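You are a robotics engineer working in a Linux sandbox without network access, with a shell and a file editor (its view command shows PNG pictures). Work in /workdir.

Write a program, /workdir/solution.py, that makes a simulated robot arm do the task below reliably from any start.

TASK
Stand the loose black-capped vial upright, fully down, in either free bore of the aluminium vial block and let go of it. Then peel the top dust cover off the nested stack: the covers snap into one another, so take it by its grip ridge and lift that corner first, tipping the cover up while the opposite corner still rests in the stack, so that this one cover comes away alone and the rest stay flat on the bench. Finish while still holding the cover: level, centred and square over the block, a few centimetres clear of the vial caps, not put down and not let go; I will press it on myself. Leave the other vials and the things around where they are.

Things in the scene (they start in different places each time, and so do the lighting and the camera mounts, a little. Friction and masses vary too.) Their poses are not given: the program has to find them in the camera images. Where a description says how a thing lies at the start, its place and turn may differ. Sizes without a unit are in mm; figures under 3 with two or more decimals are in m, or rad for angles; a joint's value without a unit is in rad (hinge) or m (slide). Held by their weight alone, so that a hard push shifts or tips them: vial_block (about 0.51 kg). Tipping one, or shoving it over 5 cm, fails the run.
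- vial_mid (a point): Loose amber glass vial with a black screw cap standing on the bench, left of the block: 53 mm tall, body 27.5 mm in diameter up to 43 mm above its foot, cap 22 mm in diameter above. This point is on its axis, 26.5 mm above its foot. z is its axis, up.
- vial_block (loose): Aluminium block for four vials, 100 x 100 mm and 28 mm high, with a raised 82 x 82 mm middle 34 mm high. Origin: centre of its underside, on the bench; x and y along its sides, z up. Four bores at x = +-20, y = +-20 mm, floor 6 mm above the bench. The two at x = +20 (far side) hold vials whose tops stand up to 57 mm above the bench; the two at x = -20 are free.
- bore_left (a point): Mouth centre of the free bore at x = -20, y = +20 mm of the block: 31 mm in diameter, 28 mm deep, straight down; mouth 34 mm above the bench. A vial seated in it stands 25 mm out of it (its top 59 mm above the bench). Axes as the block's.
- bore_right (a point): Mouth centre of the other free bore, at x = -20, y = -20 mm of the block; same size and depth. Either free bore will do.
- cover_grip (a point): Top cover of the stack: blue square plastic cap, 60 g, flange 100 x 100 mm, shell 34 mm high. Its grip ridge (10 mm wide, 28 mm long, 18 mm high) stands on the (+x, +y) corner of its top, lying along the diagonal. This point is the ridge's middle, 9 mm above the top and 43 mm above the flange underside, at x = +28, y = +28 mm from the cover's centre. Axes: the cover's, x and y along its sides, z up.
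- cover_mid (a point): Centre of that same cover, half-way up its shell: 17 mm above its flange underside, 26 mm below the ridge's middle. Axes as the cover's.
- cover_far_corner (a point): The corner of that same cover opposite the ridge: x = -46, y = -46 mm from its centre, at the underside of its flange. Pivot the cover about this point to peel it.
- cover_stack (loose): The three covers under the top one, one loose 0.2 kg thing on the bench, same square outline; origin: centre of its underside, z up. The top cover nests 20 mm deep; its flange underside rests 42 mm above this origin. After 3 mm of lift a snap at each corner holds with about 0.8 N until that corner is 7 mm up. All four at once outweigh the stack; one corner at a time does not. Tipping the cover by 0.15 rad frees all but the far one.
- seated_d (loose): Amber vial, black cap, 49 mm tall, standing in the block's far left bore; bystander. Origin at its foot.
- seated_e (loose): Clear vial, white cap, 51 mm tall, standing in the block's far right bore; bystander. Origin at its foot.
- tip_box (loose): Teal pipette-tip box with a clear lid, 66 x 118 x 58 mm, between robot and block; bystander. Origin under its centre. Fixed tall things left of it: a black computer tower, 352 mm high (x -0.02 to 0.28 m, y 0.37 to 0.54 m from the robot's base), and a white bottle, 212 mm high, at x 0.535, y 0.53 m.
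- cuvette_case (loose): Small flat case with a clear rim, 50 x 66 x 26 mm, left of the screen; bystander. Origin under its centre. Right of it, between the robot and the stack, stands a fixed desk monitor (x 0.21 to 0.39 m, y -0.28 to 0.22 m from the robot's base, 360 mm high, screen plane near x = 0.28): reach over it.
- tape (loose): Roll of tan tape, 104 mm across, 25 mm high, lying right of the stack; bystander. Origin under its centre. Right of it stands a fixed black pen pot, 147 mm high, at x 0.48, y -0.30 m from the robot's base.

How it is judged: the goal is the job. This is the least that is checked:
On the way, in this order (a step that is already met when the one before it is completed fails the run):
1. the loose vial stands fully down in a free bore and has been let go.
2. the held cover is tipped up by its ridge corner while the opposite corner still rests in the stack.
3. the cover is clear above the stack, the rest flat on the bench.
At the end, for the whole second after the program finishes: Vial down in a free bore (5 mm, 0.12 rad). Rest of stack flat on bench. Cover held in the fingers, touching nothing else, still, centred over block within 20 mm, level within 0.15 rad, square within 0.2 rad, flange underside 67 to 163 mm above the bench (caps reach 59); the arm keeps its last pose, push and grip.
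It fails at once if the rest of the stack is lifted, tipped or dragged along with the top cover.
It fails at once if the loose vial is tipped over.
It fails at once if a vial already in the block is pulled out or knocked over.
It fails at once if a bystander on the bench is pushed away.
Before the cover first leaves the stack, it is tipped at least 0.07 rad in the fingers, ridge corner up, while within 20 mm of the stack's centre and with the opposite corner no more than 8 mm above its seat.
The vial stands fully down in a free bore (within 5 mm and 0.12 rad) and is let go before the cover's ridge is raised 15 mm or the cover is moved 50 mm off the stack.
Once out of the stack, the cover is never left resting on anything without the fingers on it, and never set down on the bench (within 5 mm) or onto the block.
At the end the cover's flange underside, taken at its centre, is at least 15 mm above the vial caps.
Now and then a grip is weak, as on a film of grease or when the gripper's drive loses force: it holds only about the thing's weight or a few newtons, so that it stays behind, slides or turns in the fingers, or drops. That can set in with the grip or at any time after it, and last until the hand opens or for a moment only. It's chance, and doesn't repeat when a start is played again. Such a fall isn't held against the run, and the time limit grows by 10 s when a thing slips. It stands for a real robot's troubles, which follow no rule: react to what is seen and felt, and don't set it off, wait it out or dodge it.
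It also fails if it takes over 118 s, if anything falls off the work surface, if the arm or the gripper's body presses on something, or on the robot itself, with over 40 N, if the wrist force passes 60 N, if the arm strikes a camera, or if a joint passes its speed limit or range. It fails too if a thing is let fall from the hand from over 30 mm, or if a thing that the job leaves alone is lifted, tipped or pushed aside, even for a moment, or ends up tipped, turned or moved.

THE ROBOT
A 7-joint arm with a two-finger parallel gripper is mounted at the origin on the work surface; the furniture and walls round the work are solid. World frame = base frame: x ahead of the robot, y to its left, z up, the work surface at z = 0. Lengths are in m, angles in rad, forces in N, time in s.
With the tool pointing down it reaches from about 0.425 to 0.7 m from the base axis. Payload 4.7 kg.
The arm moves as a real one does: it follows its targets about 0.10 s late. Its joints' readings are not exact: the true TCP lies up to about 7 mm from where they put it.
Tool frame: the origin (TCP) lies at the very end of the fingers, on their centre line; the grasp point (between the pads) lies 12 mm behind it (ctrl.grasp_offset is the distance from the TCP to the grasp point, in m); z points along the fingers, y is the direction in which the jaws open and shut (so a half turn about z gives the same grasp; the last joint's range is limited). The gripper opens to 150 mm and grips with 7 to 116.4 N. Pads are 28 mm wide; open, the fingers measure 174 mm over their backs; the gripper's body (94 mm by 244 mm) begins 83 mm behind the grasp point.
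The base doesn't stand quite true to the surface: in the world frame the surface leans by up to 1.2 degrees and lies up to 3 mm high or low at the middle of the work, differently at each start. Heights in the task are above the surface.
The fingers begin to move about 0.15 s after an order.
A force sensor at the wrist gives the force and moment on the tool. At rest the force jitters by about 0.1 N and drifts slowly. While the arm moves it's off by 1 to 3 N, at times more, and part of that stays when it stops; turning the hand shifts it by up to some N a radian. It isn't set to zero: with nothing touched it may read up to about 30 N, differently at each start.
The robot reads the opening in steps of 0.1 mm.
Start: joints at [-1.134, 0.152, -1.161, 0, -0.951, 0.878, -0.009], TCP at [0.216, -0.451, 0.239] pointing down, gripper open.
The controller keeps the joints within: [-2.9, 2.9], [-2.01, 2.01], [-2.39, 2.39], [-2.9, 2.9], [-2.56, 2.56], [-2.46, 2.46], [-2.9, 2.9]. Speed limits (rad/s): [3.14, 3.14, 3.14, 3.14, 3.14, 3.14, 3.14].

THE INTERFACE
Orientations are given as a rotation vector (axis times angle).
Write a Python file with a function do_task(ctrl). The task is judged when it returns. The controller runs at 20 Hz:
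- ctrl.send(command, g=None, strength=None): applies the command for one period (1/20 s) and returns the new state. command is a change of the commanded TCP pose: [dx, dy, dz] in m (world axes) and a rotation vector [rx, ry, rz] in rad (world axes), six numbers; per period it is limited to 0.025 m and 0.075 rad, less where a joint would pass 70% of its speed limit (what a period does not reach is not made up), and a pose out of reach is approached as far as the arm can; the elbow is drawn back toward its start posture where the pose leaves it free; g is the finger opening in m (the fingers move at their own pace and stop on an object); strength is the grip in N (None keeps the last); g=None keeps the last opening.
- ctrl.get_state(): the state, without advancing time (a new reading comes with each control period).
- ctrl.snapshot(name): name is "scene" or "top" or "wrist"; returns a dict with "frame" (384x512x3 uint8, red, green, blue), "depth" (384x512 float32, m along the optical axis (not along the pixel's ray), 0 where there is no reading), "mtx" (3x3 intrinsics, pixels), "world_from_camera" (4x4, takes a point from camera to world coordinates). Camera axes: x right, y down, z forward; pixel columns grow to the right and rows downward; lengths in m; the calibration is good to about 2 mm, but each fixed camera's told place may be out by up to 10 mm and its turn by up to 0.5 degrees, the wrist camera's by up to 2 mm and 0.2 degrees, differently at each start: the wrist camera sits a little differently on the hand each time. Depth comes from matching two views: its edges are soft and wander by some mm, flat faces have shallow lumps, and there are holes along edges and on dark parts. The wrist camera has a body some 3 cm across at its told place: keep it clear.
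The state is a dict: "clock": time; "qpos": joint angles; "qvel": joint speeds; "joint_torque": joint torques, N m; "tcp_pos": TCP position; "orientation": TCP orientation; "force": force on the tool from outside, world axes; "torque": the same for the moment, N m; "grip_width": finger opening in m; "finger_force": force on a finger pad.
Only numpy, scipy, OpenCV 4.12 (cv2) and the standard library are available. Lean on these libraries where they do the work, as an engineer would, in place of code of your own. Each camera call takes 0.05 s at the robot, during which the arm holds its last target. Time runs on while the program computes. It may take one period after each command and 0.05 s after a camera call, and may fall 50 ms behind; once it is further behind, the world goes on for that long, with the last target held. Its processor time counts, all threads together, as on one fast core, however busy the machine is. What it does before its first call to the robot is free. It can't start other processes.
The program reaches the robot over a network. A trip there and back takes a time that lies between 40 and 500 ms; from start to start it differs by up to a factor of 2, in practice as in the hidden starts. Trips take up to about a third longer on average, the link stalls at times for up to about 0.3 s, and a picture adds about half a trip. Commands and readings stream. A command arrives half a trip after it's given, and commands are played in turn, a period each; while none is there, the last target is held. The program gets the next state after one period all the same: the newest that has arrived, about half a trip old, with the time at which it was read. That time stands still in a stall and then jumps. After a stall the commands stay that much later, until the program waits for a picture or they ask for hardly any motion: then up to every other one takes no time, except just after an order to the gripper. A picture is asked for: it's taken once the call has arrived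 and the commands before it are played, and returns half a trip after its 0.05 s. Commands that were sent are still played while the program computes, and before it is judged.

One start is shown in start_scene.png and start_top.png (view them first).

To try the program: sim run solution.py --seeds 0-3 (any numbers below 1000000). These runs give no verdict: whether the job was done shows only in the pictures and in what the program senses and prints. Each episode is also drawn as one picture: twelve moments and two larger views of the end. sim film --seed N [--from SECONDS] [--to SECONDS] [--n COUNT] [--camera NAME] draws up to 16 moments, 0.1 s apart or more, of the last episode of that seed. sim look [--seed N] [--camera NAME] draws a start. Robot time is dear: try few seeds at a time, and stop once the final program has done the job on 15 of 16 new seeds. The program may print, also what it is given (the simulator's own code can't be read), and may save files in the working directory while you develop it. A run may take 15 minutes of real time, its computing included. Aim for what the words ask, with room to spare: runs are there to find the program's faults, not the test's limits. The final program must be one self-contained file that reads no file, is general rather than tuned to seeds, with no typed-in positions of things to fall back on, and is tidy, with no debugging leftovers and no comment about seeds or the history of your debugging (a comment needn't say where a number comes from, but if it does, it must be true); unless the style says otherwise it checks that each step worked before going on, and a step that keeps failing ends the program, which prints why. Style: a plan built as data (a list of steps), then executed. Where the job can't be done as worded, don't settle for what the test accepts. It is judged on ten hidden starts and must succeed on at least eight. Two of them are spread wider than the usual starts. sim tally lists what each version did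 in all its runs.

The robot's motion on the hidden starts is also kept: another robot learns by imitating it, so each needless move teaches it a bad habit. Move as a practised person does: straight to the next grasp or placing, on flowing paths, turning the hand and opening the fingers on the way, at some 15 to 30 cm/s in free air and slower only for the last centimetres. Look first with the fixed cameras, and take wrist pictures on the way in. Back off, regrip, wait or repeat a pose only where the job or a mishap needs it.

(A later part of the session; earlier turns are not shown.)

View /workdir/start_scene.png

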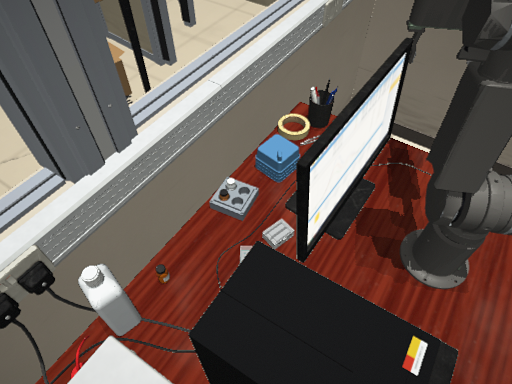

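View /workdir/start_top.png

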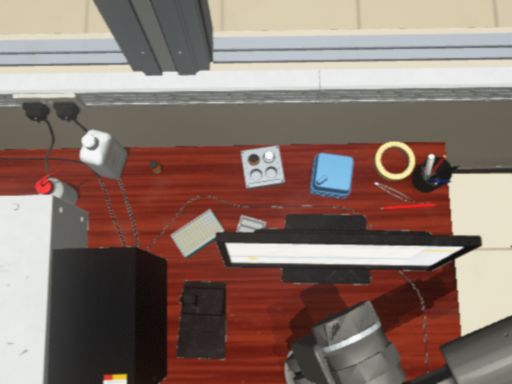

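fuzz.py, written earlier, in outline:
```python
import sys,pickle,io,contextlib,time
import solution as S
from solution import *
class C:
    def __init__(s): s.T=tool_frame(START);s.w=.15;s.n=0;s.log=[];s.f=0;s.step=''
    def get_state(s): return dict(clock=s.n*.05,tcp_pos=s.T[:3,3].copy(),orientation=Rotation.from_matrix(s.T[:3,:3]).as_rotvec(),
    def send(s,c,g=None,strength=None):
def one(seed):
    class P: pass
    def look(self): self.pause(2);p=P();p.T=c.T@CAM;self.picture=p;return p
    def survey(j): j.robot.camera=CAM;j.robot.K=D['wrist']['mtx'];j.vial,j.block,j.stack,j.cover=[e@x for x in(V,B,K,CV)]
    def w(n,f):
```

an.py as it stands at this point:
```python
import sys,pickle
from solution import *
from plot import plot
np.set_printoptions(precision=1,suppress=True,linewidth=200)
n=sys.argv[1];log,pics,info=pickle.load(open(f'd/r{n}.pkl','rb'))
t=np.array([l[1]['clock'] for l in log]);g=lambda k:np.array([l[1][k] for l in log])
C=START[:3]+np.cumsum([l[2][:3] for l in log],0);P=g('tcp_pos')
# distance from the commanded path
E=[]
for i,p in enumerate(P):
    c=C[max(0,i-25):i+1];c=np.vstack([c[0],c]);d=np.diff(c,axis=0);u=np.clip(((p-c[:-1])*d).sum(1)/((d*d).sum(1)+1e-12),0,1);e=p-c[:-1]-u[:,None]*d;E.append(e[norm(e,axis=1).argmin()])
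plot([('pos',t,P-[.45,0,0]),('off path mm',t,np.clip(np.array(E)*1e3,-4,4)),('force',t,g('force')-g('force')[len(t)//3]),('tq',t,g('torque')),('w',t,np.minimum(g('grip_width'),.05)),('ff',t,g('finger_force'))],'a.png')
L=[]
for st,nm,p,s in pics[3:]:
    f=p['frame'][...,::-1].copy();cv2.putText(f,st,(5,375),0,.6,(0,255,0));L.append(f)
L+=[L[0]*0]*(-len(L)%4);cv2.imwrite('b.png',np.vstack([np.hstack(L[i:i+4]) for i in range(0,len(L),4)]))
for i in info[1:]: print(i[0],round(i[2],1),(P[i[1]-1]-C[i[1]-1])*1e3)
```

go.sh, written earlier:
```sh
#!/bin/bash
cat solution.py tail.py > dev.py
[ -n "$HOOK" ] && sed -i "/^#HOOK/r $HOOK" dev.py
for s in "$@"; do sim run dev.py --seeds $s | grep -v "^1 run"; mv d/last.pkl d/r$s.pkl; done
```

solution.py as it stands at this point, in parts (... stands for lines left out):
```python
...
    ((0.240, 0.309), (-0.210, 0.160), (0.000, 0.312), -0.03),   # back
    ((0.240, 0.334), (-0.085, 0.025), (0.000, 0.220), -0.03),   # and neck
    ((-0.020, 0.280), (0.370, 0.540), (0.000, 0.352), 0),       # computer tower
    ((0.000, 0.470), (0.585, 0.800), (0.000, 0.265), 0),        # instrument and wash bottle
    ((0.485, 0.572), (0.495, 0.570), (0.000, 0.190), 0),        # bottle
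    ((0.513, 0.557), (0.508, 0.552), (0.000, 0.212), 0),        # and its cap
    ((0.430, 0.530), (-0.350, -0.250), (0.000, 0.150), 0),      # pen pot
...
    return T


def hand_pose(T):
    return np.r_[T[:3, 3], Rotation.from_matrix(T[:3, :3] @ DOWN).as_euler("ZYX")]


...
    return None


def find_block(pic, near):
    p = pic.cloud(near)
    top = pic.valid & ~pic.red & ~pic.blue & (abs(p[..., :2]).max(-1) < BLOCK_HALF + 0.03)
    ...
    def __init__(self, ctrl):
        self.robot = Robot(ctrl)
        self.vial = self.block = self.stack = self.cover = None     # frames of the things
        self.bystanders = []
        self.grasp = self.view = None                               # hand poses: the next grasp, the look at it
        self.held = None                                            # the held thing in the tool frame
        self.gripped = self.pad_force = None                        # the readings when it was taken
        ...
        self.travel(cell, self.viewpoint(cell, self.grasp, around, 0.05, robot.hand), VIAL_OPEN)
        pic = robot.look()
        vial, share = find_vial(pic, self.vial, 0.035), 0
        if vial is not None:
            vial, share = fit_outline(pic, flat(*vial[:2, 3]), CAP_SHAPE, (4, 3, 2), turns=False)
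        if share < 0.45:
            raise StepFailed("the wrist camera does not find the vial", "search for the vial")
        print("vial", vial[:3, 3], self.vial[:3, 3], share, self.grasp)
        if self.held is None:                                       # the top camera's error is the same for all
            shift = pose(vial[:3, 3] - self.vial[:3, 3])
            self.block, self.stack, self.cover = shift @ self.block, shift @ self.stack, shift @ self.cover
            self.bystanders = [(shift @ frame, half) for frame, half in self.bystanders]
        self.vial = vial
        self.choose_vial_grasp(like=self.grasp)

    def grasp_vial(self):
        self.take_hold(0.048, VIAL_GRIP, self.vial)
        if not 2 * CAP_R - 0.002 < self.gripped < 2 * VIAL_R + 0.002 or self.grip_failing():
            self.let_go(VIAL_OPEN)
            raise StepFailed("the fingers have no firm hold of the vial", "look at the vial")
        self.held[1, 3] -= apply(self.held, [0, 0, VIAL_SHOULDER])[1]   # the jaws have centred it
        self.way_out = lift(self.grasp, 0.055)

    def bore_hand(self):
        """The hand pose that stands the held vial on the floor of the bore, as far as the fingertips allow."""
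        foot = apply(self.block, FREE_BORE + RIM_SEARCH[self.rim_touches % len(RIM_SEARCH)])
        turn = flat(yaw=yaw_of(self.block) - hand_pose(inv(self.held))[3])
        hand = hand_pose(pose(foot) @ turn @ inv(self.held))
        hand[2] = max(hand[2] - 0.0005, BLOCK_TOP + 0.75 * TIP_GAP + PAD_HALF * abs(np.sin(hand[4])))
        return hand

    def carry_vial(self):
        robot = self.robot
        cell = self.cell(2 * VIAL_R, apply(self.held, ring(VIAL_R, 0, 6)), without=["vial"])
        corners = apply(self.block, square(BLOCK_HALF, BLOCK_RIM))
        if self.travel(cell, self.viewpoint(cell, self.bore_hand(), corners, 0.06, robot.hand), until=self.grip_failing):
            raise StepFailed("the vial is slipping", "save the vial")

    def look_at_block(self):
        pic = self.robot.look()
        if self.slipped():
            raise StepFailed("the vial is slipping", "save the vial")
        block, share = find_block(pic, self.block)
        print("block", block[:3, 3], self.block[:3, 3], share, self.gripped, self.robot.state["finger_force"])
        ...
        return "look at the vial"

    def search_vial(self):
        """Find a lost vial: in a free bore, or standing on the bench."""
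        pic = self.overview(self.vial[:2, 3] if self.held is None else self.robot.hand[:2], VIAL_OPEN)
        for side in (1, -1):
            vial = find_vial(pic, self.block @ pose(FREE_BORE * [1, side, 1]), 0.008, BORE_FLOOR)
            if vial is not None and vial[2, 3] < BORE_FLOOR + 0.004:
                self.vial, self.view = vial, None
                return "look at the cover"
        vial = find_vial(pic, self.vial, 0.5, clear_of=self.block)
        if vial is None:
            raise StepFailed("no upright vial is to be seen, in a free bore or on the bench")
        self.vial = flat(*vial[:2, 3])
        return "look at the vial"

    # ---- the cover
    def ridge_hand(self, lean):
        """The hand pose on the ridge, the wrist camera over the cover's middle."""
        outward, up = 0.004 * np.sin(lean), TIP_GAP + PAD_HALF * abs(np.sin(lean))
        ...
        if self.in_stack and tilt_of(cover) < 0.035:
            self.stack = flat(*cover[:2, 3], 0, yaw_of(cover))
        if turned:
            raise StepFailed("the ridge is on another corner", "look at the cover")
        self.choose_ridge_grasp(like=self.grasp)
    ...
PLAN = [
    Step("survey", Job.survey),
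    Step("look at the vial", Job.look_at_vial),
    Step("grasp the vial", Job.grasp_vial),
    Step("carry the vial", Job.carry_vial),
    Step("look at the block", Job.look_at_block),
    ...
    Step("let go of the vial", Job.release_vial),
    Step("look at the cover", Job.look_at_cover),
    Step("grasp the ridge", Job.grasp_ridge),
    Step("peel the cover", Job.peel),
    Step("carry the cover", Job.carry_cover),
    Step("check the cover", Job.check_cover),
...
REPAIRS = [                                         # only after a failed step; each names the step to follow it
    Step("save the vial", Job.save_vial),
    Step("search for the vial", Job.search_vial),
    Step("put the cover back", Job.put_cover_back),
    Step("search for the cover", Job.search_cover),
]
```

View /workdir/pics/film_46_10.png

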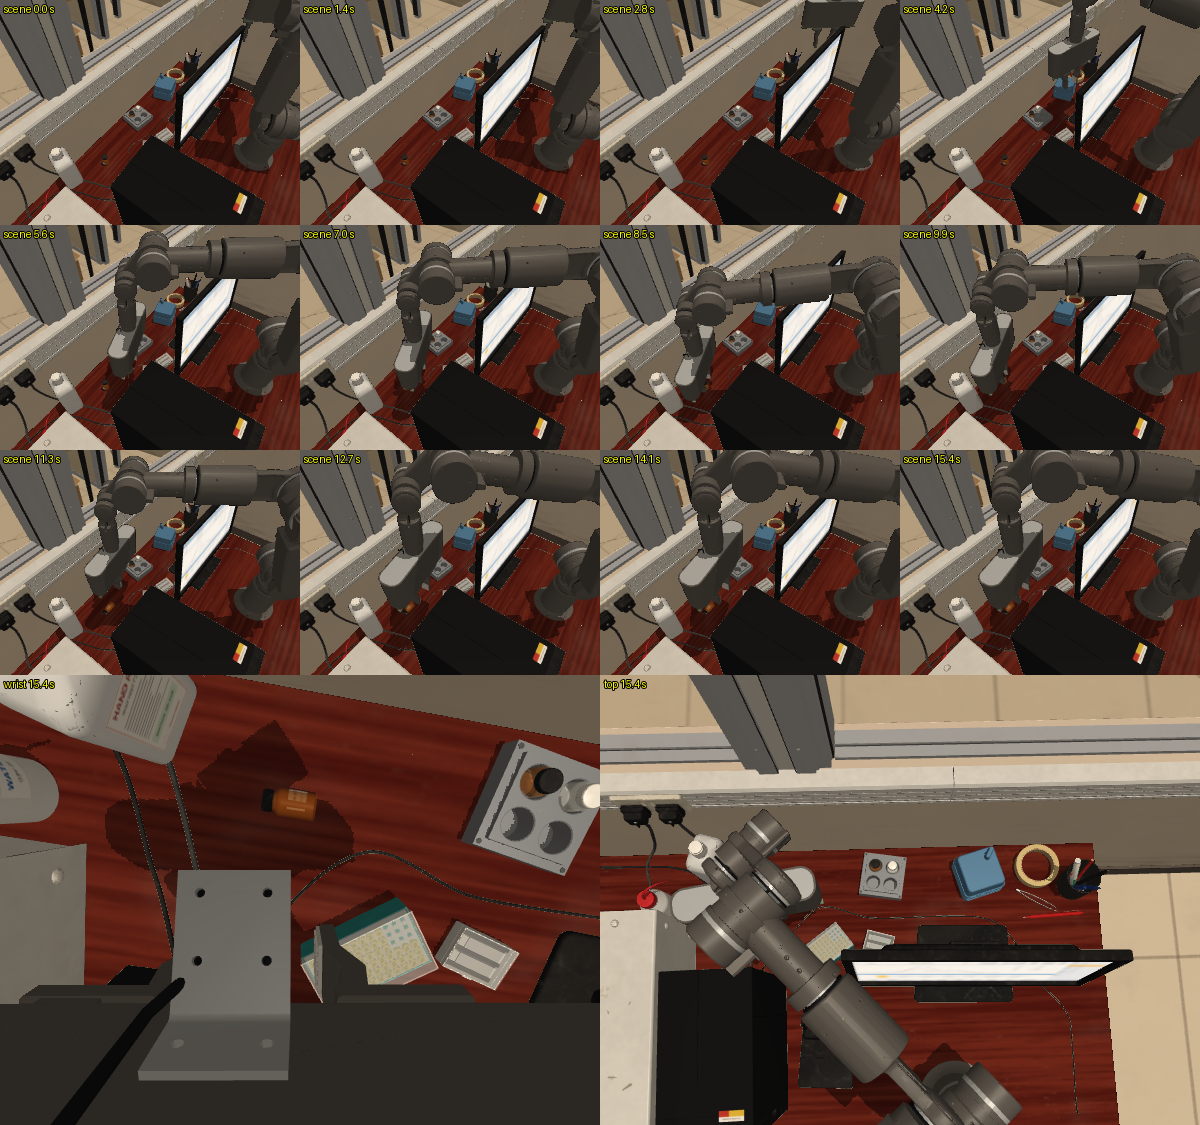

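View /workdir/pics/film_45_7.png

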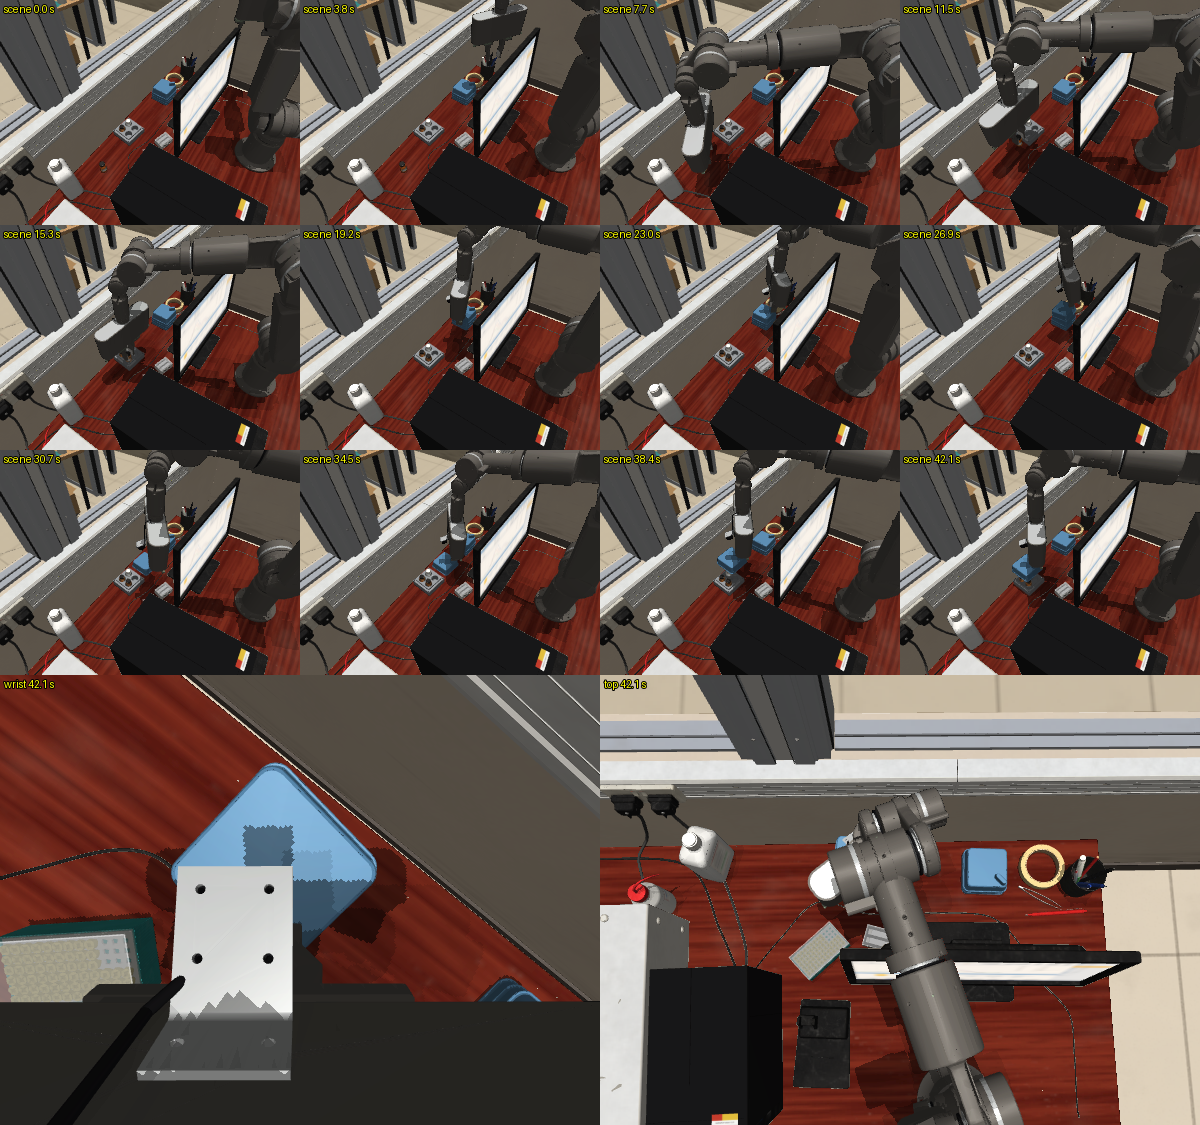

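```bash
cd /workdir; python3 - <<'E'
s=open('solution.py').read()
def rep(a,b):
    global s
    assert s.count(a)==1,a
    s=s.replace(a,b)
rep("""    ((0.000, 0.470), (0.585, 0.800), (0.000, 0.265), 0),        # instrument and wash bottle
""","""    ((0.000, 0.402), (0.585, 0.800), (0.000, 0.265), 0),        # white instrument
    ((0.405, 0.470), (0.615, 0.700), (0.000, 0.265), 0),        # wash bottle
""")
rep('''def find_block(''','''def find_fallen_vial(pic, block):
    """The frame (at its foot, z along it, x down) of a vial that lies on the bench, or None."""
    p = pic.cloud()
    low = pic.valid & (p[..., 2] > VIAL_R) & (p[..., 2] < 2 * VIAL_R + 0.005)
    for mask in blobs(low & (abs(pic.cloud(block)[..., :2]).max(-1) > BLOCK_HALF + 0.003), 3, 250):
        frame, size = fit_rectangle(p[mask][:, :2], VIAL_R)
        if abs(size.max() - VIAL_H) < 0.010 and abs(size.min() - 2 * VIAL_R) < 0.010 and pic.hue[mask].mean() > 0.2:
            frame = frame @ flat(yaw=size.argmax() * np.pi / 2)
            along, hue = apply(inv(frame), p[mask])[:, 0], pic.hue[mask]
            cap_behind = hue[along < -0.015].mean() < hue[along > 0.015].mean()
            return frame @ flat(yaw=np.pi * cap_behind) @ pose((-VIAL_H / 2, 0, 0), (0, np.pi / 2, 0))
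    return None


def find_block(''')
rep('''"""Find a lost vial: in a free bore, or standing on the bench."""''','''"""Find a lost vial: in a free bore, or standing or lying on the bench."""''')
rep('''        if vial is None:
            raise StepFailed("no upright vial is to be seen, in a free bore or on the bench")
        self.vial = flat(*vial[:2, 3])
        return "look at the vial"
''','''        if vial is not None:
            self.vial = flat(*vial[:2, 3])
            return "look at the vial"
        self.fallen = find_fallen_vial(pic, self.block)
        if self.fallen is None:
            raise StepFailed("the vial is not to be seen, in a free bore or on the bench")
        return "stand the vial up"

    def stand_vial_up(self):
        """Take a lying vial with the hand leaning toward its cap, and swing it upright onto the bench."""
        robot, cell = self.robot, self.cell(VIAL_OPEN, without=["vial"])
        along, xy = self.fallen[:3, 2], apply(self.fallen, [0, 0, 0.018])[:2]
        stands = [flat(*spot, 0, yaw) for spot in (self.vial[:2, 3], xy) for yaw in np.arange(24) * np.pi / 12]
        options = []
        for lean, side in product((0.45, 0.60, 0.75, 0.90), (1, -1)):
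            heading = np.arctan2(side * along[1], side * along[0])
            grasp = np.r_[xy, TIP_GAP + PAD_HALF * np.sin(lean), heading, side * lean, 0]
            ends = np.array([hand_pose(stand @ inv(self.fallen) @ tool_frame(grasp)) for stand in stands])
            room = np.minimum(cell.clearance(ends), cell.clearance(raised(ends, 0.05)))
            cost = crowding(np.minimum(room, cell.clearance([grasp, raised(grasp, 0.05)]).min()))
            cost += 0.3 * (abs(ends[:, 3] - heading) + abs(ends[:, 3]) + abs(heading - robot.hand[3])) + abs(lean - 0.75)
            options.append((cost.min(), grasp, ends[cost.argmin()], stands[cost.argmin()]))
        cost, self.grasp, end, stand = min(options, key=lambda option: option[0])
        if cost >= BLOCKED:
            raise StepFailed("there is no room for the hand to stand the fallen vial up")
        self.travel(cell, raised(self.grasp, 0.06))
        self.take_hold(0.035, VIAL_GRIP, self.fallen)
        self.way_out = lift(self.grasp, 0.05)
        if self.gripped < 2 * CAP_R or self.travel(cell, raised(end, 0.045), until=self.slipped):
            self.let_go(VIAL_OPEN)
            raise StepFailed("the fallen vial got away", "search for the vial")
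        robot.settle()
        robot.move([Stop(raised(end, 0.006), SLOW, 0.001), Stop(raised(end, -0.002), CREEP, 0)], SOFT,
                   until=self.touch_guard())
        robot.settle()
        self.let_go(VIAL_OPEN)
        self.vial = flat(*stand[:2, 3])
        return "look at the vial"
''')
rep("        self.bystanders = []\n","        self.fallen = None                                          # the vial's frame, should it come to lie\n        self.bystanders = []\n")
rep('''    Step("put the cover back"''','''    Step("stand the vial up", Job.stand_vial_up),
    Step("put the cover back"''')
open('solution.py','w').write(s)
E
cat > fuzz2.py <<'E'
from fuzz import *
def two(seed):
    r=np.random.default_rng(seed);U=r.uniform;c=C();j=Job(c);c.T=j.robot.command=tool_frame([.42,.3,.22,0,0,0]);c.step='grasp the vial'
    j.block=flat(.5,U(.1,.21));j.stack=flat(.5,-.04);j.cover=flat(.5,-.04,.042);j.vial=flat(U(.4,.54),U(.3,.44));y=U(-np.pi,np.pi)
    j.fallen=flat(U(.42,.53),U(j.block[1,3]+.09,.42),VIAL_R,y)@pose((-.026,0,0),(0,np.pi/2,0));j.bystanders=[(flat(.34,.29,0,.8),np.array([.033,.059,.062]))]
    try: j.stand_vial_up();H=np.array([l[1] for l in c.log]);return y,'ok',Cell([],.03).clearance(H).min()
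    except StepFailed as e: return y,str(e)[:28],0
R=sorted(two(i) for i in range(40))
for r in R: print(round(np.degrees(r[0])),r[1],round(r[2]*1e3),end=' | ')
log,pics,info=pickle.load(open('d/r10.pkl','rb'))
p=Picture(pics[-4][2]);print(pics[-4][:2]);p.stand_on_bench();print(find_fallen_vial(p,info[-1][3]['block']))
E
python3 fuzz2.py; python3 fuzz.py 0 60
```

```text
-174 there is no room for the han 0 | -170 there is no room for the han 0 | -168 there is no room for the han 0 | -164 there is no room for the han 0 | -158 there is no room for the han 0 | -151 there is no room for the han 0 | -150 there is no room for the han 0 | -148 ok 13 | -147 there is no room for the han 0 | -139 ok 11 | -126 there is no room for the han 0 | -115 there is no room for the han 0 | -99 ok 11 | -88 ok 16 | -86 ok 17 | -85 ok 4 | -77 ok 5 | -70 there is no room for the han 0 | -64 there is no room for the han 0 | -64 there is no room for the han 0 | -55 there is no room for the han 0 | -48 there is no room for the han 0 | -47 there is no room for the han 0 | -45 there is no room for the han 0 | -35 there is no room for the han 0 | -10 there is no room for the han 0 | 2 there is no room for the han 0 | 8 there is no room for the han 0 | 30 there is no room for the han 0 | 33 there is no room for the han 0 | 48 there is no room for the han 0 | 54 there is no room for the han 0 | 55 there is no room for the han 0 | 73 there is no room for the han 0 | 77 there is no room for the han 0 | 100 there is no room for the han 0 | 104 there is no room for the han 0 | 130 there is no room for the han 0 | 161 there is no room for the han 0 | 162 there is no room for the han 0 | ('search for the vial', 'wrist')
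[[-0.    -0.996 -0.084  0.466]
 [ 0.    -0.084  0.996  0.367]
 [-1.     0.     0.     0.014]
 [ 0.     0.     0.     1.   ]]
5 V[0.533 0.431] B[0.472 0.23 ]0.08 C[ 0.481 -0.035] d66 Done: the vial is in the block and the cover is held over it. room 6 carry the vial things 3 seat the vial
25 V[0.551 0.417] B[0.477 0.08 ]-0.15 C[ 0.487 -0.1  ] d212 Done: the vial is in the block and the cover is held over it. room 6 grasp the vial things 3 seat the vial
43 V[0.474 0.456] B[0.484 0.223]0.18 C[ 0.494 -0.027] d-26 Done: the vial is in the block and the cover is held over it. room 5 grasp the vial things 3 seat the vial
55 V[0.376 0.463] B[0.473 0.154]-0.09 C[ 0.497 -0.094] d-52 Done: the vial is in the block and the cover is held over it. room -3 grasp the vial things -2 grasp the vial
done 60 60 room pct [0.005 0.007 0.02 ] time/cpu/step/turn [[21.85   1.464  0.013  0.052]
 [24.3    5.772  0.013  0.061]]
```

```bash
cd /workdir; export OMP_NUM_THREADS=1 OPENBLAS_NUM_THREADS=1; cat > t8.py <<'E'
from solution import *
np.set_printoptions(linewidth=220)
cell=Cell([(flat(.5,.16),[.05,.05,.059]),(flat(.5,-.04),[.05,.05,.09]),(flat(.34,.29,0,.8),[.033,.059,.062])],.048)
A=np.radians(np.arange(-180,180,15));print(np.degrees(A).round().astype(int))
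for xy in ((.46,.30),(.46,.38),(.51,.30),(.51,.38),(.42,.42)):
  print(xy)
  for lean in (.45,.6,.75,.9):
    print(lean,np.array([max(cell.clearance([[*xy,.014,wrap(a+(s<0)*np.pi),s*lean,0] for s in(1,-1)])) for a in A]).clip(-.009,.099).__mul__(1e3).astype(int))
E
python3 t8.py
```

```text
[-180 -165 -150 -135 -120 -105  -90  -75  -60  -45  -30  -15    0   15   30   45   60   75   90  105  120  135  150  165]
(0.46, 0.3)
0.45 [18  2 -9 14 11  9 19 23 12  6  2  8 -9 -9 -9 -9 12 25 23 23 14 13  6  3]
0.6 [10 -9 -9 -9 -9 10 16 18 -1 -9 -9 -9 -9 -9 -9 -9 -9 18 24 -9 -9 -9 -9 -9]
0.75 [-9 -9 -9 -9 -9 -9  8 10 -9 -9 -9 -9 -9 -9 -9 -9 -9 -2  0 -9 -9 -9 -9 -9]
0.9 [-9 -9 -9 -9 -9 -9  0  2 -9 -9 -9 -9 -9 -9 -9 -9 -9 -9 -9 -9 -9 -9 -9 -9]
(0.46, 0.38)
0.45 [-9  4 21 16 30 28 26 25 12  4 -2 -9 -9 -9 -9 -9  7  4  0 -9 -9 -9 -5 -9]
0.6 [-9  2 -2 -9  7 16 16 16 -1 -9 -9 -9 -9 -9 -9 -9 -7 -9 -9 -9 -9 -9 -9 -9]
0.75 [-9 -9 -9 -9 -9 -6  4  4 -9 -9 -9 -9 -9 -9 -9 -9 -9 -9 -9 -9 -9 -9 -9 -9]
0.9 [-9 -9 -9 -9 -9 -9 -8 -8 -9 -9 -9 -9 -9 -9 -9 -9 -9 -9 -9 -9 -9 -9 -9 -9]
(0.51, 0.3)
0.45 [29 29 29 29 27 17  0 -9 -9 -9 -9 -9 -9 -9 -9 -9 -9 -9  0 17 26 12 12 16]
0.6 [13 -7 -1 10 16 17  0 -9 -9 -9 -9 -9 -9 -9 -9 -9 -9 -9  0 22 -9 -9 -9 -9]
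0.75 [21 -9 -9 -9 -9  6  0 -9 -9 -9 -9 -9 -9 -9 -9 -9 -9 -9 -9 -1 -9 -9 -9 -9]
0.9 [-9 -9 -9 -9 -9 -7  0 -9 -9 -9 -9 -9 -9 -9 -9 -9 -9 -9 -9 -9 -9 -9 -9 -9]
(0.51, 0.38)
0.45 [ 2 28 53 57 42 17  0 -9 -9 -9 -9 -9 -9 -9 -9 -9 -9 -9  0 -8 -9 -9 -9 -9]
0.6 [-9 -3 24 24 37 25  0 -9 -9 -9 -9 -9 -9 -9 -9 -9 -9 -9 -9 -9 -9 -9 -9 -9]
0.75 [-9  5 -1 -9 -9 22  0 -9 -9 -9 -9 -9 -9 -9 -9 -9 -9 -9 -9 -9 -9 -9 -9 -9]
0.9 [-9 -9 -9 -9 -9 -1  0 -9 -9 -9 -9 -9 -9 -9 -9 -9 -9 -9 -9 -9 -9 -9 -9 -9]
(0.42, 0.42)
0.45 [-9 -9 -9 -9 -9  1 19 26 26 12 -9 -9 -9 -9 -9 -9 -9 -9 -9 -9 -9 -9 -9 -9]
0.6 [-9 -9 -9 -9 -9  3 16 16 16  7 -9 -9 -9 -9 -9 -9 -9 -9 -9 -9 -9 -9 -9 -9]
0.75 [-9 -9 -9 -9 -9 -9  4  4  4 -7 -9 -9 -9 -9 -9 -9 -9 -9 -9 -9 -9 -9 -9 -9]
0.9 [-9 -9 -9 -9 -9 -9 -8 -8 -3 -9 -9 -9 -9 -9 -9 -9 -9 -9 -9 -9 -9 -9 -9 -9]
```

```bash
cd /workdir; export OMP_NUM_THREADS=1 OPENBLAS_NUM_THREADS=1; python3 - <<'E'
s=open('solution.py').read()
i=s.index("    def stand_vial_up");j=s.index("    # ---- the cover\n")
s=s[:i]+'''    def choose_shift(self, cell, goals, leans):
        """The cost, the two hand poses and the goal of the best way to put the lying vial at one of the goals."""
        along, xy = self.fallen[:3, 2], apply(self.fallen, [0, 0, 0.018])[:2]
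        options = []
        for lean, side in product(leans, (1, -1)):
            heading = np.arctan2(side * along[1], side * along[0])
            grasp = np.r_[xy, TIP_GAP + PAD_HALF * abs(np.sin(lean)), heading, side * lean, 0]
            room = cell.clearance([grasp, raised(grasp, 0.05)]).min()
            if room >= TIGHT:
                ends = hand_pose(goals @ inv(self.fallen) @ tool_frame(grasp))
                room = np.minimum(room, np.minimum(cell.clearance(ends), cell.clearance(raised(ends, 0.05))))
                cost = crowding(room) + 0.3 * (abs(ends[:, 3] - heading) + abs(heading - self.robot.hand[3]))
                cost += 10 * (1 - goals[:, 2, 2])
                options.append((cost.min() - 10 * (1 - goals[:, 2, 2].max()), grasp, ends[cost.argmin()], goals[cost.argmin()]))
        return min(options, key=lambda option: option[0], default=(BLOCKED, None, None, None))

    def stand_vial_up(self):
        """Take the lying vial with the hand leaning toward its cap, and swing it upright onto the bench.

        The hand can lean far only along the lane, so a vial that lies otherwise is first turned that way.
        """
        robot, cell = self.robot, self.cell(VIAL_OPEN, without=["vial"])
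        spots = grid((0.47, 0.49), self.block[1, 3] + np.array([0.12, 0.16, 0.20]))
        stands = [flat(*spot, VIAL_R * np.sin(tip), yaw) @ pose(turn=(0, tip, 0))
                  for spot, yaw, tip in product(spots, (-1.85, -1.6, -1.35, 1.35, 1.6, 1.85), (0, 0.15, 0.30))]
        cost, self.grasp, end, goal = self.choose_shift(cell, np.array(stands), (0.45, 0.60, 0.75))
        upright = cost < BLOCKED
        if not upright:
            beds = [flat(*spot, VIAL_R, -np.pi / 2) @ pose(turn=(0, np.pi / 2, 0)) for spot in spots]
            cost, self.grasp, end, goal = self.choose_shift(cell, np.array(beds), (0, -0.3, 0.3))
            if cost >= BLOCKED:
                raise StepFailed("there is no room for the hand at the fallen vial")
        self.travel(cell, raised(self.grasp, 0.06))
        self.take_hold(0.035, VIAL_GRIP, self.fallen)
        self.way_out = lift(self.grasp, 0.05)
        if self.gripped < 2 * CAP_R or self.travel(cell, raised(end, 0.045), until=self.slipped):
            self.let_go(VIAL_OPEN)
            raise StepFailed("the fallen vial got away", "search for the vial")
        robot.settle()
        down = [Stop(raised(end, 0.006), SLOW, 0.001), Stop(raised(end, -0.002), CREEP, 0)]
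        robot.move(down, SOFT, until=self.touch_guard())
        robot.settle()
        self.let_go(VIAL_OPEN)
        if not upright:
            raise StepFailed("the vial had to be turned first", "search for the vial")
        self.vial = flat(*goal[:2, 3])
        return "look at the vial"

'''+s[j:]
s=s.replace('''                cost += 10 * (1 - goals[:, 2, 2])
                options.append((cost.min() - 10 * (1 - goals[:, 2, 2].max()), grasp, ends[cost.argmin()], goals[cost.argmin()]))
''','''                cost += 10 * (goals[:, 2, 2].max() - goals[:, 2, 2])    # the more upright, the better
                options.append((cost.min(), grasp, ends[cost.argmin()], goals[cost.argmin()]))
''')
s=s.replace('''def hand_pose(T):
    return np.r_[T[:3, 3], Rotation.from_matrix(T[:3, :3] @ DOWN).as_euler("ZYX")]''','''def hand_pose(T):
    return np.concatenate([T[..., :3, 3], Rotation.from_matrix(T[..., :3, :3] @ DOWN).as_euler("ZYX")], axis=-1)''')
open('solution.py','w').write(s)
E
python3 fuzz2.py | head -1
cat > h1.py <<'E'
def _hook(s,cmd,g,strength):
    # the first seating is 3 mm off; later the ridge is lost in the peel
    d=s.__dict__.setdefault('done',set())
    if s.step=='seat the vial' and 'b' not in d:
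        if s.n<=10: cmd=np.array(cmd)+[0,-0.0003,0,0,0,0]
        else: d.add('b')
    if s.step=='look at the cover' and 'b2' not in d:
        cmd=np.array(cmd)+[0,0.003,0,0,0,0];d.add('b2')
    if s.step=='peel the cover' and 'c' not in d and s.n==15: g=0.014;d.add('c')
    return cmd,g,strength
E
HOOK=h3.py ./go.sh 10;HOOK=h1.py ./go.sh 23
```

```text
-174 there is no room for the han 0 | -170 the vial had to be turned fi 0 | -168 ok 11 | -164 ok 11 | -158 ok 26 | -151 ok 16 | -150 ok 12 | -148 ok 17 | -147 ok 13 | -139 ok 12 | -126 ok 17 | -115 ok 9 | -99 ok 28 | -88 ok 21 | -86 ok 17 | -85 ok 5 | -77 ok 3 | -70 the vial had to be turned fi 0 | -64 the vial had to be turned fi 0 | -64 there is no room for the han 0 | -55 the vial had to be turned fi 0 | -48 ok 8 | -47 ok 15 | -45 the vial had to be turned fi 0 | -35 the vial had to be turned fi 0 | -10 the vial had to be turned fi 0 | 2 the vial had to be turned fi 0 | 8 the vial had to be turned fi 0 | 30 the vial had to be turned fi 0 | 33 the vial had to be turned fi 0 | 48 the vial had to be turned fi 0 | 54 the vial had to be turned fi 0 | 55 the vial had to be turned fi 0 | 73 ok 21 | 77 the vial had to be turned fi 0 | 100 the vial had to be turned fi 0 | 104 ok 6 | 130 the vial had to be turned fi 0 | 161 the vial had to be turned fi 0 | 162 the vial had to be turned fi 0 | ('search for the vial', 'wrist')
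seed 10: ran (62.89 s, 0.77 s of it while the program computed)
  peaks (forces smoothed over 0.04 s; joint_speed as a share of its limit): {'wrist_N': 17.37, 'joint_speed': 0.43}
  printed:
    vial [0.4675 0.4072 0.    ] [0.4705 0.4077 0.    ] 1.0 [ 0.4705  0.4077  0.032   0.45   -0.     -0.    ]
    'carry the vial': the vial is slipping; going on with 'save the vial'.
    'stand the vial up': the vial had to be turned first; going on with 'search for the vial'.
    vial [0.4664 0.2792 0.    ] [0.47   0.2736 0.    ] 1.0 [ 0.47    0.2736  0.032  -0.15   -0.     -0.    ]
    block [0.5021 0.1545 0.    ] [0.5049 0.1536 0.    ] 1.0 0.025542 14.997499261917255
    seated [ 0.0034 -0.0026 -0.0006] 0.487892597512466
    cover [ 0.5065 -0.0694  0.0418] [ 0.5014 -0.07    0.042 ] -1.2784455686029732 -1.2808882650200628 [ 0.5374 -0.0895  0.0848  2.6461  0.35    0.    ]
    peeled 0.18060666953963034 [-0.0006 -0.0013  0.011 ] 0.004957842051628753 [ 0.0001 -0.0001  0.0002]
    held 0.007400854971625076 [-0.0002 -0.      0.1019] 0.0027100864901969945 0.5875
    Done: the vial is in the block and the cover is held over it.
    0.9 6.1 8.8 10.2 10.9 12.8 23.5 26.0 35.9 39.0 41.5 42.8 43.2 46.4 49.3 52.5 55.0 57.9 60.0 60.5
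seed 10 drawn, picture: /workdir/pics/film_47_10.png
seed 23: ran (45.42 s, 0.33 s of it while the program computed)
  peaks (forces smoothed over 0.04 s; joint_speed as a share of its limit): {'wrist_N': 27.17, 'joint_speed': 0.37}
  printed:
    vial [0.5433 0.4196 0.    ] [0.55   0.4083 0.    ] 1.0 [ 0.5535  0.4115  0.0348  0.75   -0.35   -0.    ]
    block [0.4997 0.1232 0.    ] [0.5015 0.1247 0.    ] 1.0 0.024768 14.799325224776112
    'seat the vial': the vial caught on the rim of the bore; going on with 'seat the vial'.
    'seat the vial': the vial caught on the rim of the bore; going on with 'seat the vial'.
    seated [ 0.0043 -0.0011 -0.0006] 0.18529446830710408
    cover [ 0.4797 -0.0379  0.0416] [ 0.4771 -0.0396  0.042 ] 1.5142551493376866 1.5042706871634932 [ 0.4508 -0.0097  0.0807 -0.8519  0.05    0.    ]
    'peel the cover': the ridge is slipping; going on with 'put the cover back'.
    cover [ 0.4787 -0.0379  0.0416] [ 0.4797 -0.0379  0.0416] 1.5146863726334976 1.5142551493376866 [ 0.4534 -0.0083  0.0796 -0.8419  0.      0.    ]
    peeled 0.1822750994940693 [-0.0006 -0.0006  0.0093] 0.0027746466821881493 [ 0.0001 -0.0001  0.0002]
    held 0.00681960830036462 [-0.0033  0.0018  0.1032] 0.004796638297521305 0.7125
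    Done: the vial is in the block and the cover is held over it.
    0.9 5.9 9.0 11.1 11.7 16.9 20.5 22.3 24.8 26.7 29.2 30.4 33.1 34.9 37.5 40.5 42.2 42.9
seed 23 drawn, picture: /workdir/pics/film_48_23.png
```

View /workdir/pics/film_47_10.png

```bash
cd /workdir; python3 an.py 23 >/dev/null; python3 - <<'E'
import pickle,numpy as np
np.set_printoptions(precision=2,suppress=True,linewidth=200)
log,pics,info=pickle.load(open('d/r23.pkl','rb'))
for st,s,c,g in log:
    if st=='seat the vial' and 14.3<s['clock']<22.4 and int(s['clock']*20)%3==0: print(round(s['clock'],2),s['tcp_pos']*1e3,s['force'],s['torque'],s['grip_width'])
E
```

View /workdir/b.png

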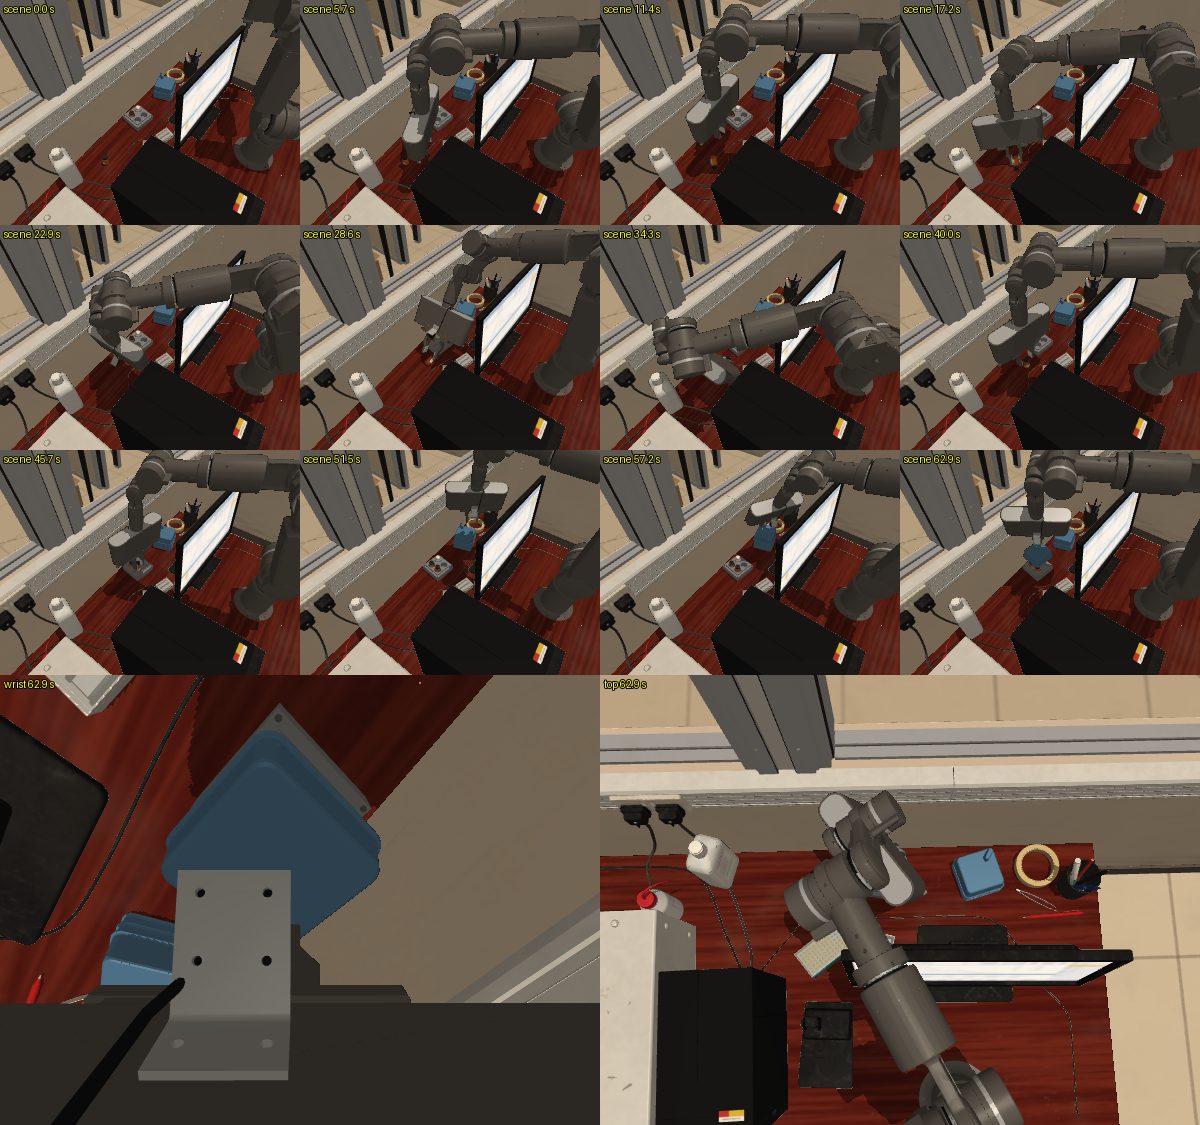

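```text
14.4 [489.27 143.61  73.95] [-7.38  5.26  1.9 ] [ 0.11  0.57 -0.3 ] 0.024768
14.57 [489.52 143.86  73.92] [-7.27  5.44  2.08] [ 0.12  0.58 -0.31] 0.024768
14.71 [489.27 143.65  73.81] [-7.25  5.13  1.78] [ 0.12  0.58 -0.31] 0.024768
14.85 [488.89 143.42  73.6 ] [-7.11  5.35  2.01] [ 0.12  0.58 -0.3 ] 0.024768
15.04 [488.66 143.3   73.44] [-7.07  5.13  1.84] [ 0.12  0.59 -0.3 ] 0.024768
15.15 [488.59 143.27  73.38] [-6.96  5.24  1.83] [ 0.13  0.58 -0.3 ] 0.024768
15.46 [488.5  143.27  73.2 ] [-7.1   5.31  2.13] [ 0.12  0.57 -0.29] 0.024768
15.64 [488.25 143.01  72.21] [-7.12  5.59  1.9 ] [ 0.13  0.58 -0.31] 0.024768
15.79 [487.73 142.46  70.26] [-8.08  5.12  2.54] [ 0.08  0.62 -0.32] 0.024768
15.9 [489.61 143.35  68.34] [-7.1   5.23  7.81] [ 0.    0.21 -0.3 ] 0.024768
15.93 [490.57 144.01  67.81] [-5.98  6.29  5.75] [ 0.28  0.22 -0.21] 0.024768
16.08 [488.25 143.8   58.98] [-6.59  6.01  1.98] [ 0.31  0.52 -0.23] 0.024768
16.21 [488.3  143.73  52.7 ] [-6.67  6.65  1.53] [ 0.39  0.5  -0.22] 0.024768
16.24 [488.16 143.71  51.42] [-6.82  6.45  1.37] [ 0.37  0.51 -0.2 ] 0.024768
16.36 [488.12 143.57  50.03] [-6.82  5.92  1.71] [ 0.31  0.53 -0.24] 0.024768
16.51 [488.18 143.57  50.1 ] [-6.46  5.94  1.9 ] [ 0.33  0.47 -0.23] 0.024768
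16.65 [485.94 141.35  53.45] [-7.4   5.4   0.28] [ 0.23  0.59 -0.28] 0.024768
16.8 [488.32 141.29  64.16] [-6.34  5.47  2.7 ] [ 0.16  0.55 -0.3 ] 0.024768
16.82 [488.44 141.37  65.56] [-6.87  5.46  1.96] [ 0.15  0.57 -0.3 ] 0.024768
16.95 [488.89 141.73  70.78] [-7.46  5.11  2.52] [ 0.09  0.54 -0.31] 0.024768
16.98 [488.92 141.9   71.65] [-7.2   5.51  2.47] [ 0.11  0.56 -0.31] 0.024768
17.1 [488.86 142.25  73.2 ] [-7.31  5.36  2.31] [ 0.11  0.58 -0.3 ] 0.024768
17.14 [488.8  142.3   73.38] [-7.24  5.3   2.26] [ 0.11  0.56 -0.3 ] 0.024768
17.25 [488.78 142.38  73.59] [-7.13  5.4   1.92] [ 0.12  0.58 -0.3 ] 0.024768
17.42 [489.19 142.57  74.3 ] [-6.67  4.68  1.99] [ 0.09  0.55 -0.32] 0.024768
17.55 [489.17 143.45  74.66] [-7.1   5.18  2.19] [ 0.12  0.57 -0.31] 0.024768
17.86 [488.75 144.37  74.62] [-7.26  5.29  2.08] [ 0.12  0.6  -0.3 ] 0.024768
17.86 [488.75 144.37  74.62] [-7.26  5.29  2.08] [ 0.12  0.6  -0.3 ] 0.024768
17.86 [488.75 144.37  74.62] [-7.26  5.29  2.08] [ 0.12  0.6  -0.3 ] 0.024768
18.03 [488.65 144.5   74.6 ] [-7.17  5.29  2.05] [ 0.11  0.58 -0.3 ] 0.024768
18.19 [488.41 144.4   74.  ] [-7.06  5.21  1.67] [ 0.1   0.59 -0.3 ] 0.024768
18.31 [488.81 144.71  74.01] [-7.18  5.44  1.9 ] [ 0.13  0.56 -0.31] 0.024768
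18.76 [488.86 144.75  73.92] [-7.17  5.27  1.91] [ 0.11  0.58 -0.3 ] 0.024768
18.79 [488.9  144.77  73.95] [-6.92  5.2   2.02] [ 0.13  0.56 -0.29] 0.024768
19.08 [489.13 144.93  74.02] [-6.94  5.15  1.77] [ 0.12  0.58 -0.3 ] 0.024768
19.2 [489.49 145.2   73.87] [-6.9   5.3   2.08] [ 0.13  0.56 -0.29] 0.024768
19.23 [489.45 145.21  73.6 ] [-6.98  4.99  2.01] [ 0.12  0.59 -0.31] 0.024768
19.36 [490.45 145.9   72.79] [-7.27  5.03  2.43] [ 0.08  0.57 -0.31] 0.024768
19.51 [490.37 146.19  68.12] [-12.15   3.85  13.64] [-0.25  0.44 -0.43] 0.024897
19.52 [490.9  146.19  68.23] [-10.95   4.06  14.86] [-0.33  0.42 -0.45] 0.024897
19.65 [494.84 146.99  67.06] [-12.32   2.78  26.81] [-0.66 -0.   -0.58] 0.025026
19.69 [494.91 147.33  64.9 ] [-11.83   3.88  22.3 ] [-0.34  0.02 -0.48] 0.025026
19.81 [490.36 145.92  54.77] [-7.58  5.12  0.68] [ 0.14  0.58 -0.3 ] 0.025154999999999997
19.95 [489.78 145.78  51.22] [-5.85  5.65  2.15] [ 0.18  0.32 -0.26] 0.025154999999999997
20.13 [489.8  145.54  51.29] [-5.78  6.46  1.92] [ 0.28  0.27 -0.23] 0.025154999999999997
20.25 [486.14 142.71  52.93] [-7.85  5.25  0.54] [ 0.17  0.57 -0.29] 0.025154999999999997
20.29 [485.77 142.13  55.03] [-7.84  5.24  0.88] [ 0.14  0.63 -0.3 ] 0.025154999999999997
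20.43 [488.36 142.68  64.79] [-6.61  5.38  3.04] [ 0.12  0.54 -0.3 ] 0.025154999999999997
20.56 [488.81 143.64  70.17] [-6.95  5.1   2.6 ] [ 0.11  0.57 -0.32] 0.025154999999999997
21.0 [488.8  144.59  74.34] [-7.12  5.57  2.36] [ 0.14  0.57 -0.29] 0.025154999999999997
21.02 [488.88 144.37  74.55] [-6.99  5.51  2.16] [ 0.11  0.58 -0.29] 0.025154999999999997
21.3 [489.48 142.56  75.59] [-7.27  5.25  2.23] [ 0.11  0.59 -0.3 ] 0.025154999999999997
21.49 [489.54 142.33  74.86] [-6.56  5.63  2.71] [ 0.13  0.55 -0.29] 0.025154999999999997
21.62 [488.3  141.81  72.07] [-7.8   4.79  2.69] [ 0.08  0.62 -0.31] 0.025154999999999997
21.94 [487.71 142.36  56.58] [-7.02  4.45  1.93] [ 0.09  0.59 -0.31] 0.025154999999999997
22.06 [487.76 141.91  50.57] [-7.4   5.31  2.05] [ 0.16  0.67 -0.28] 0.025154999999999997
```

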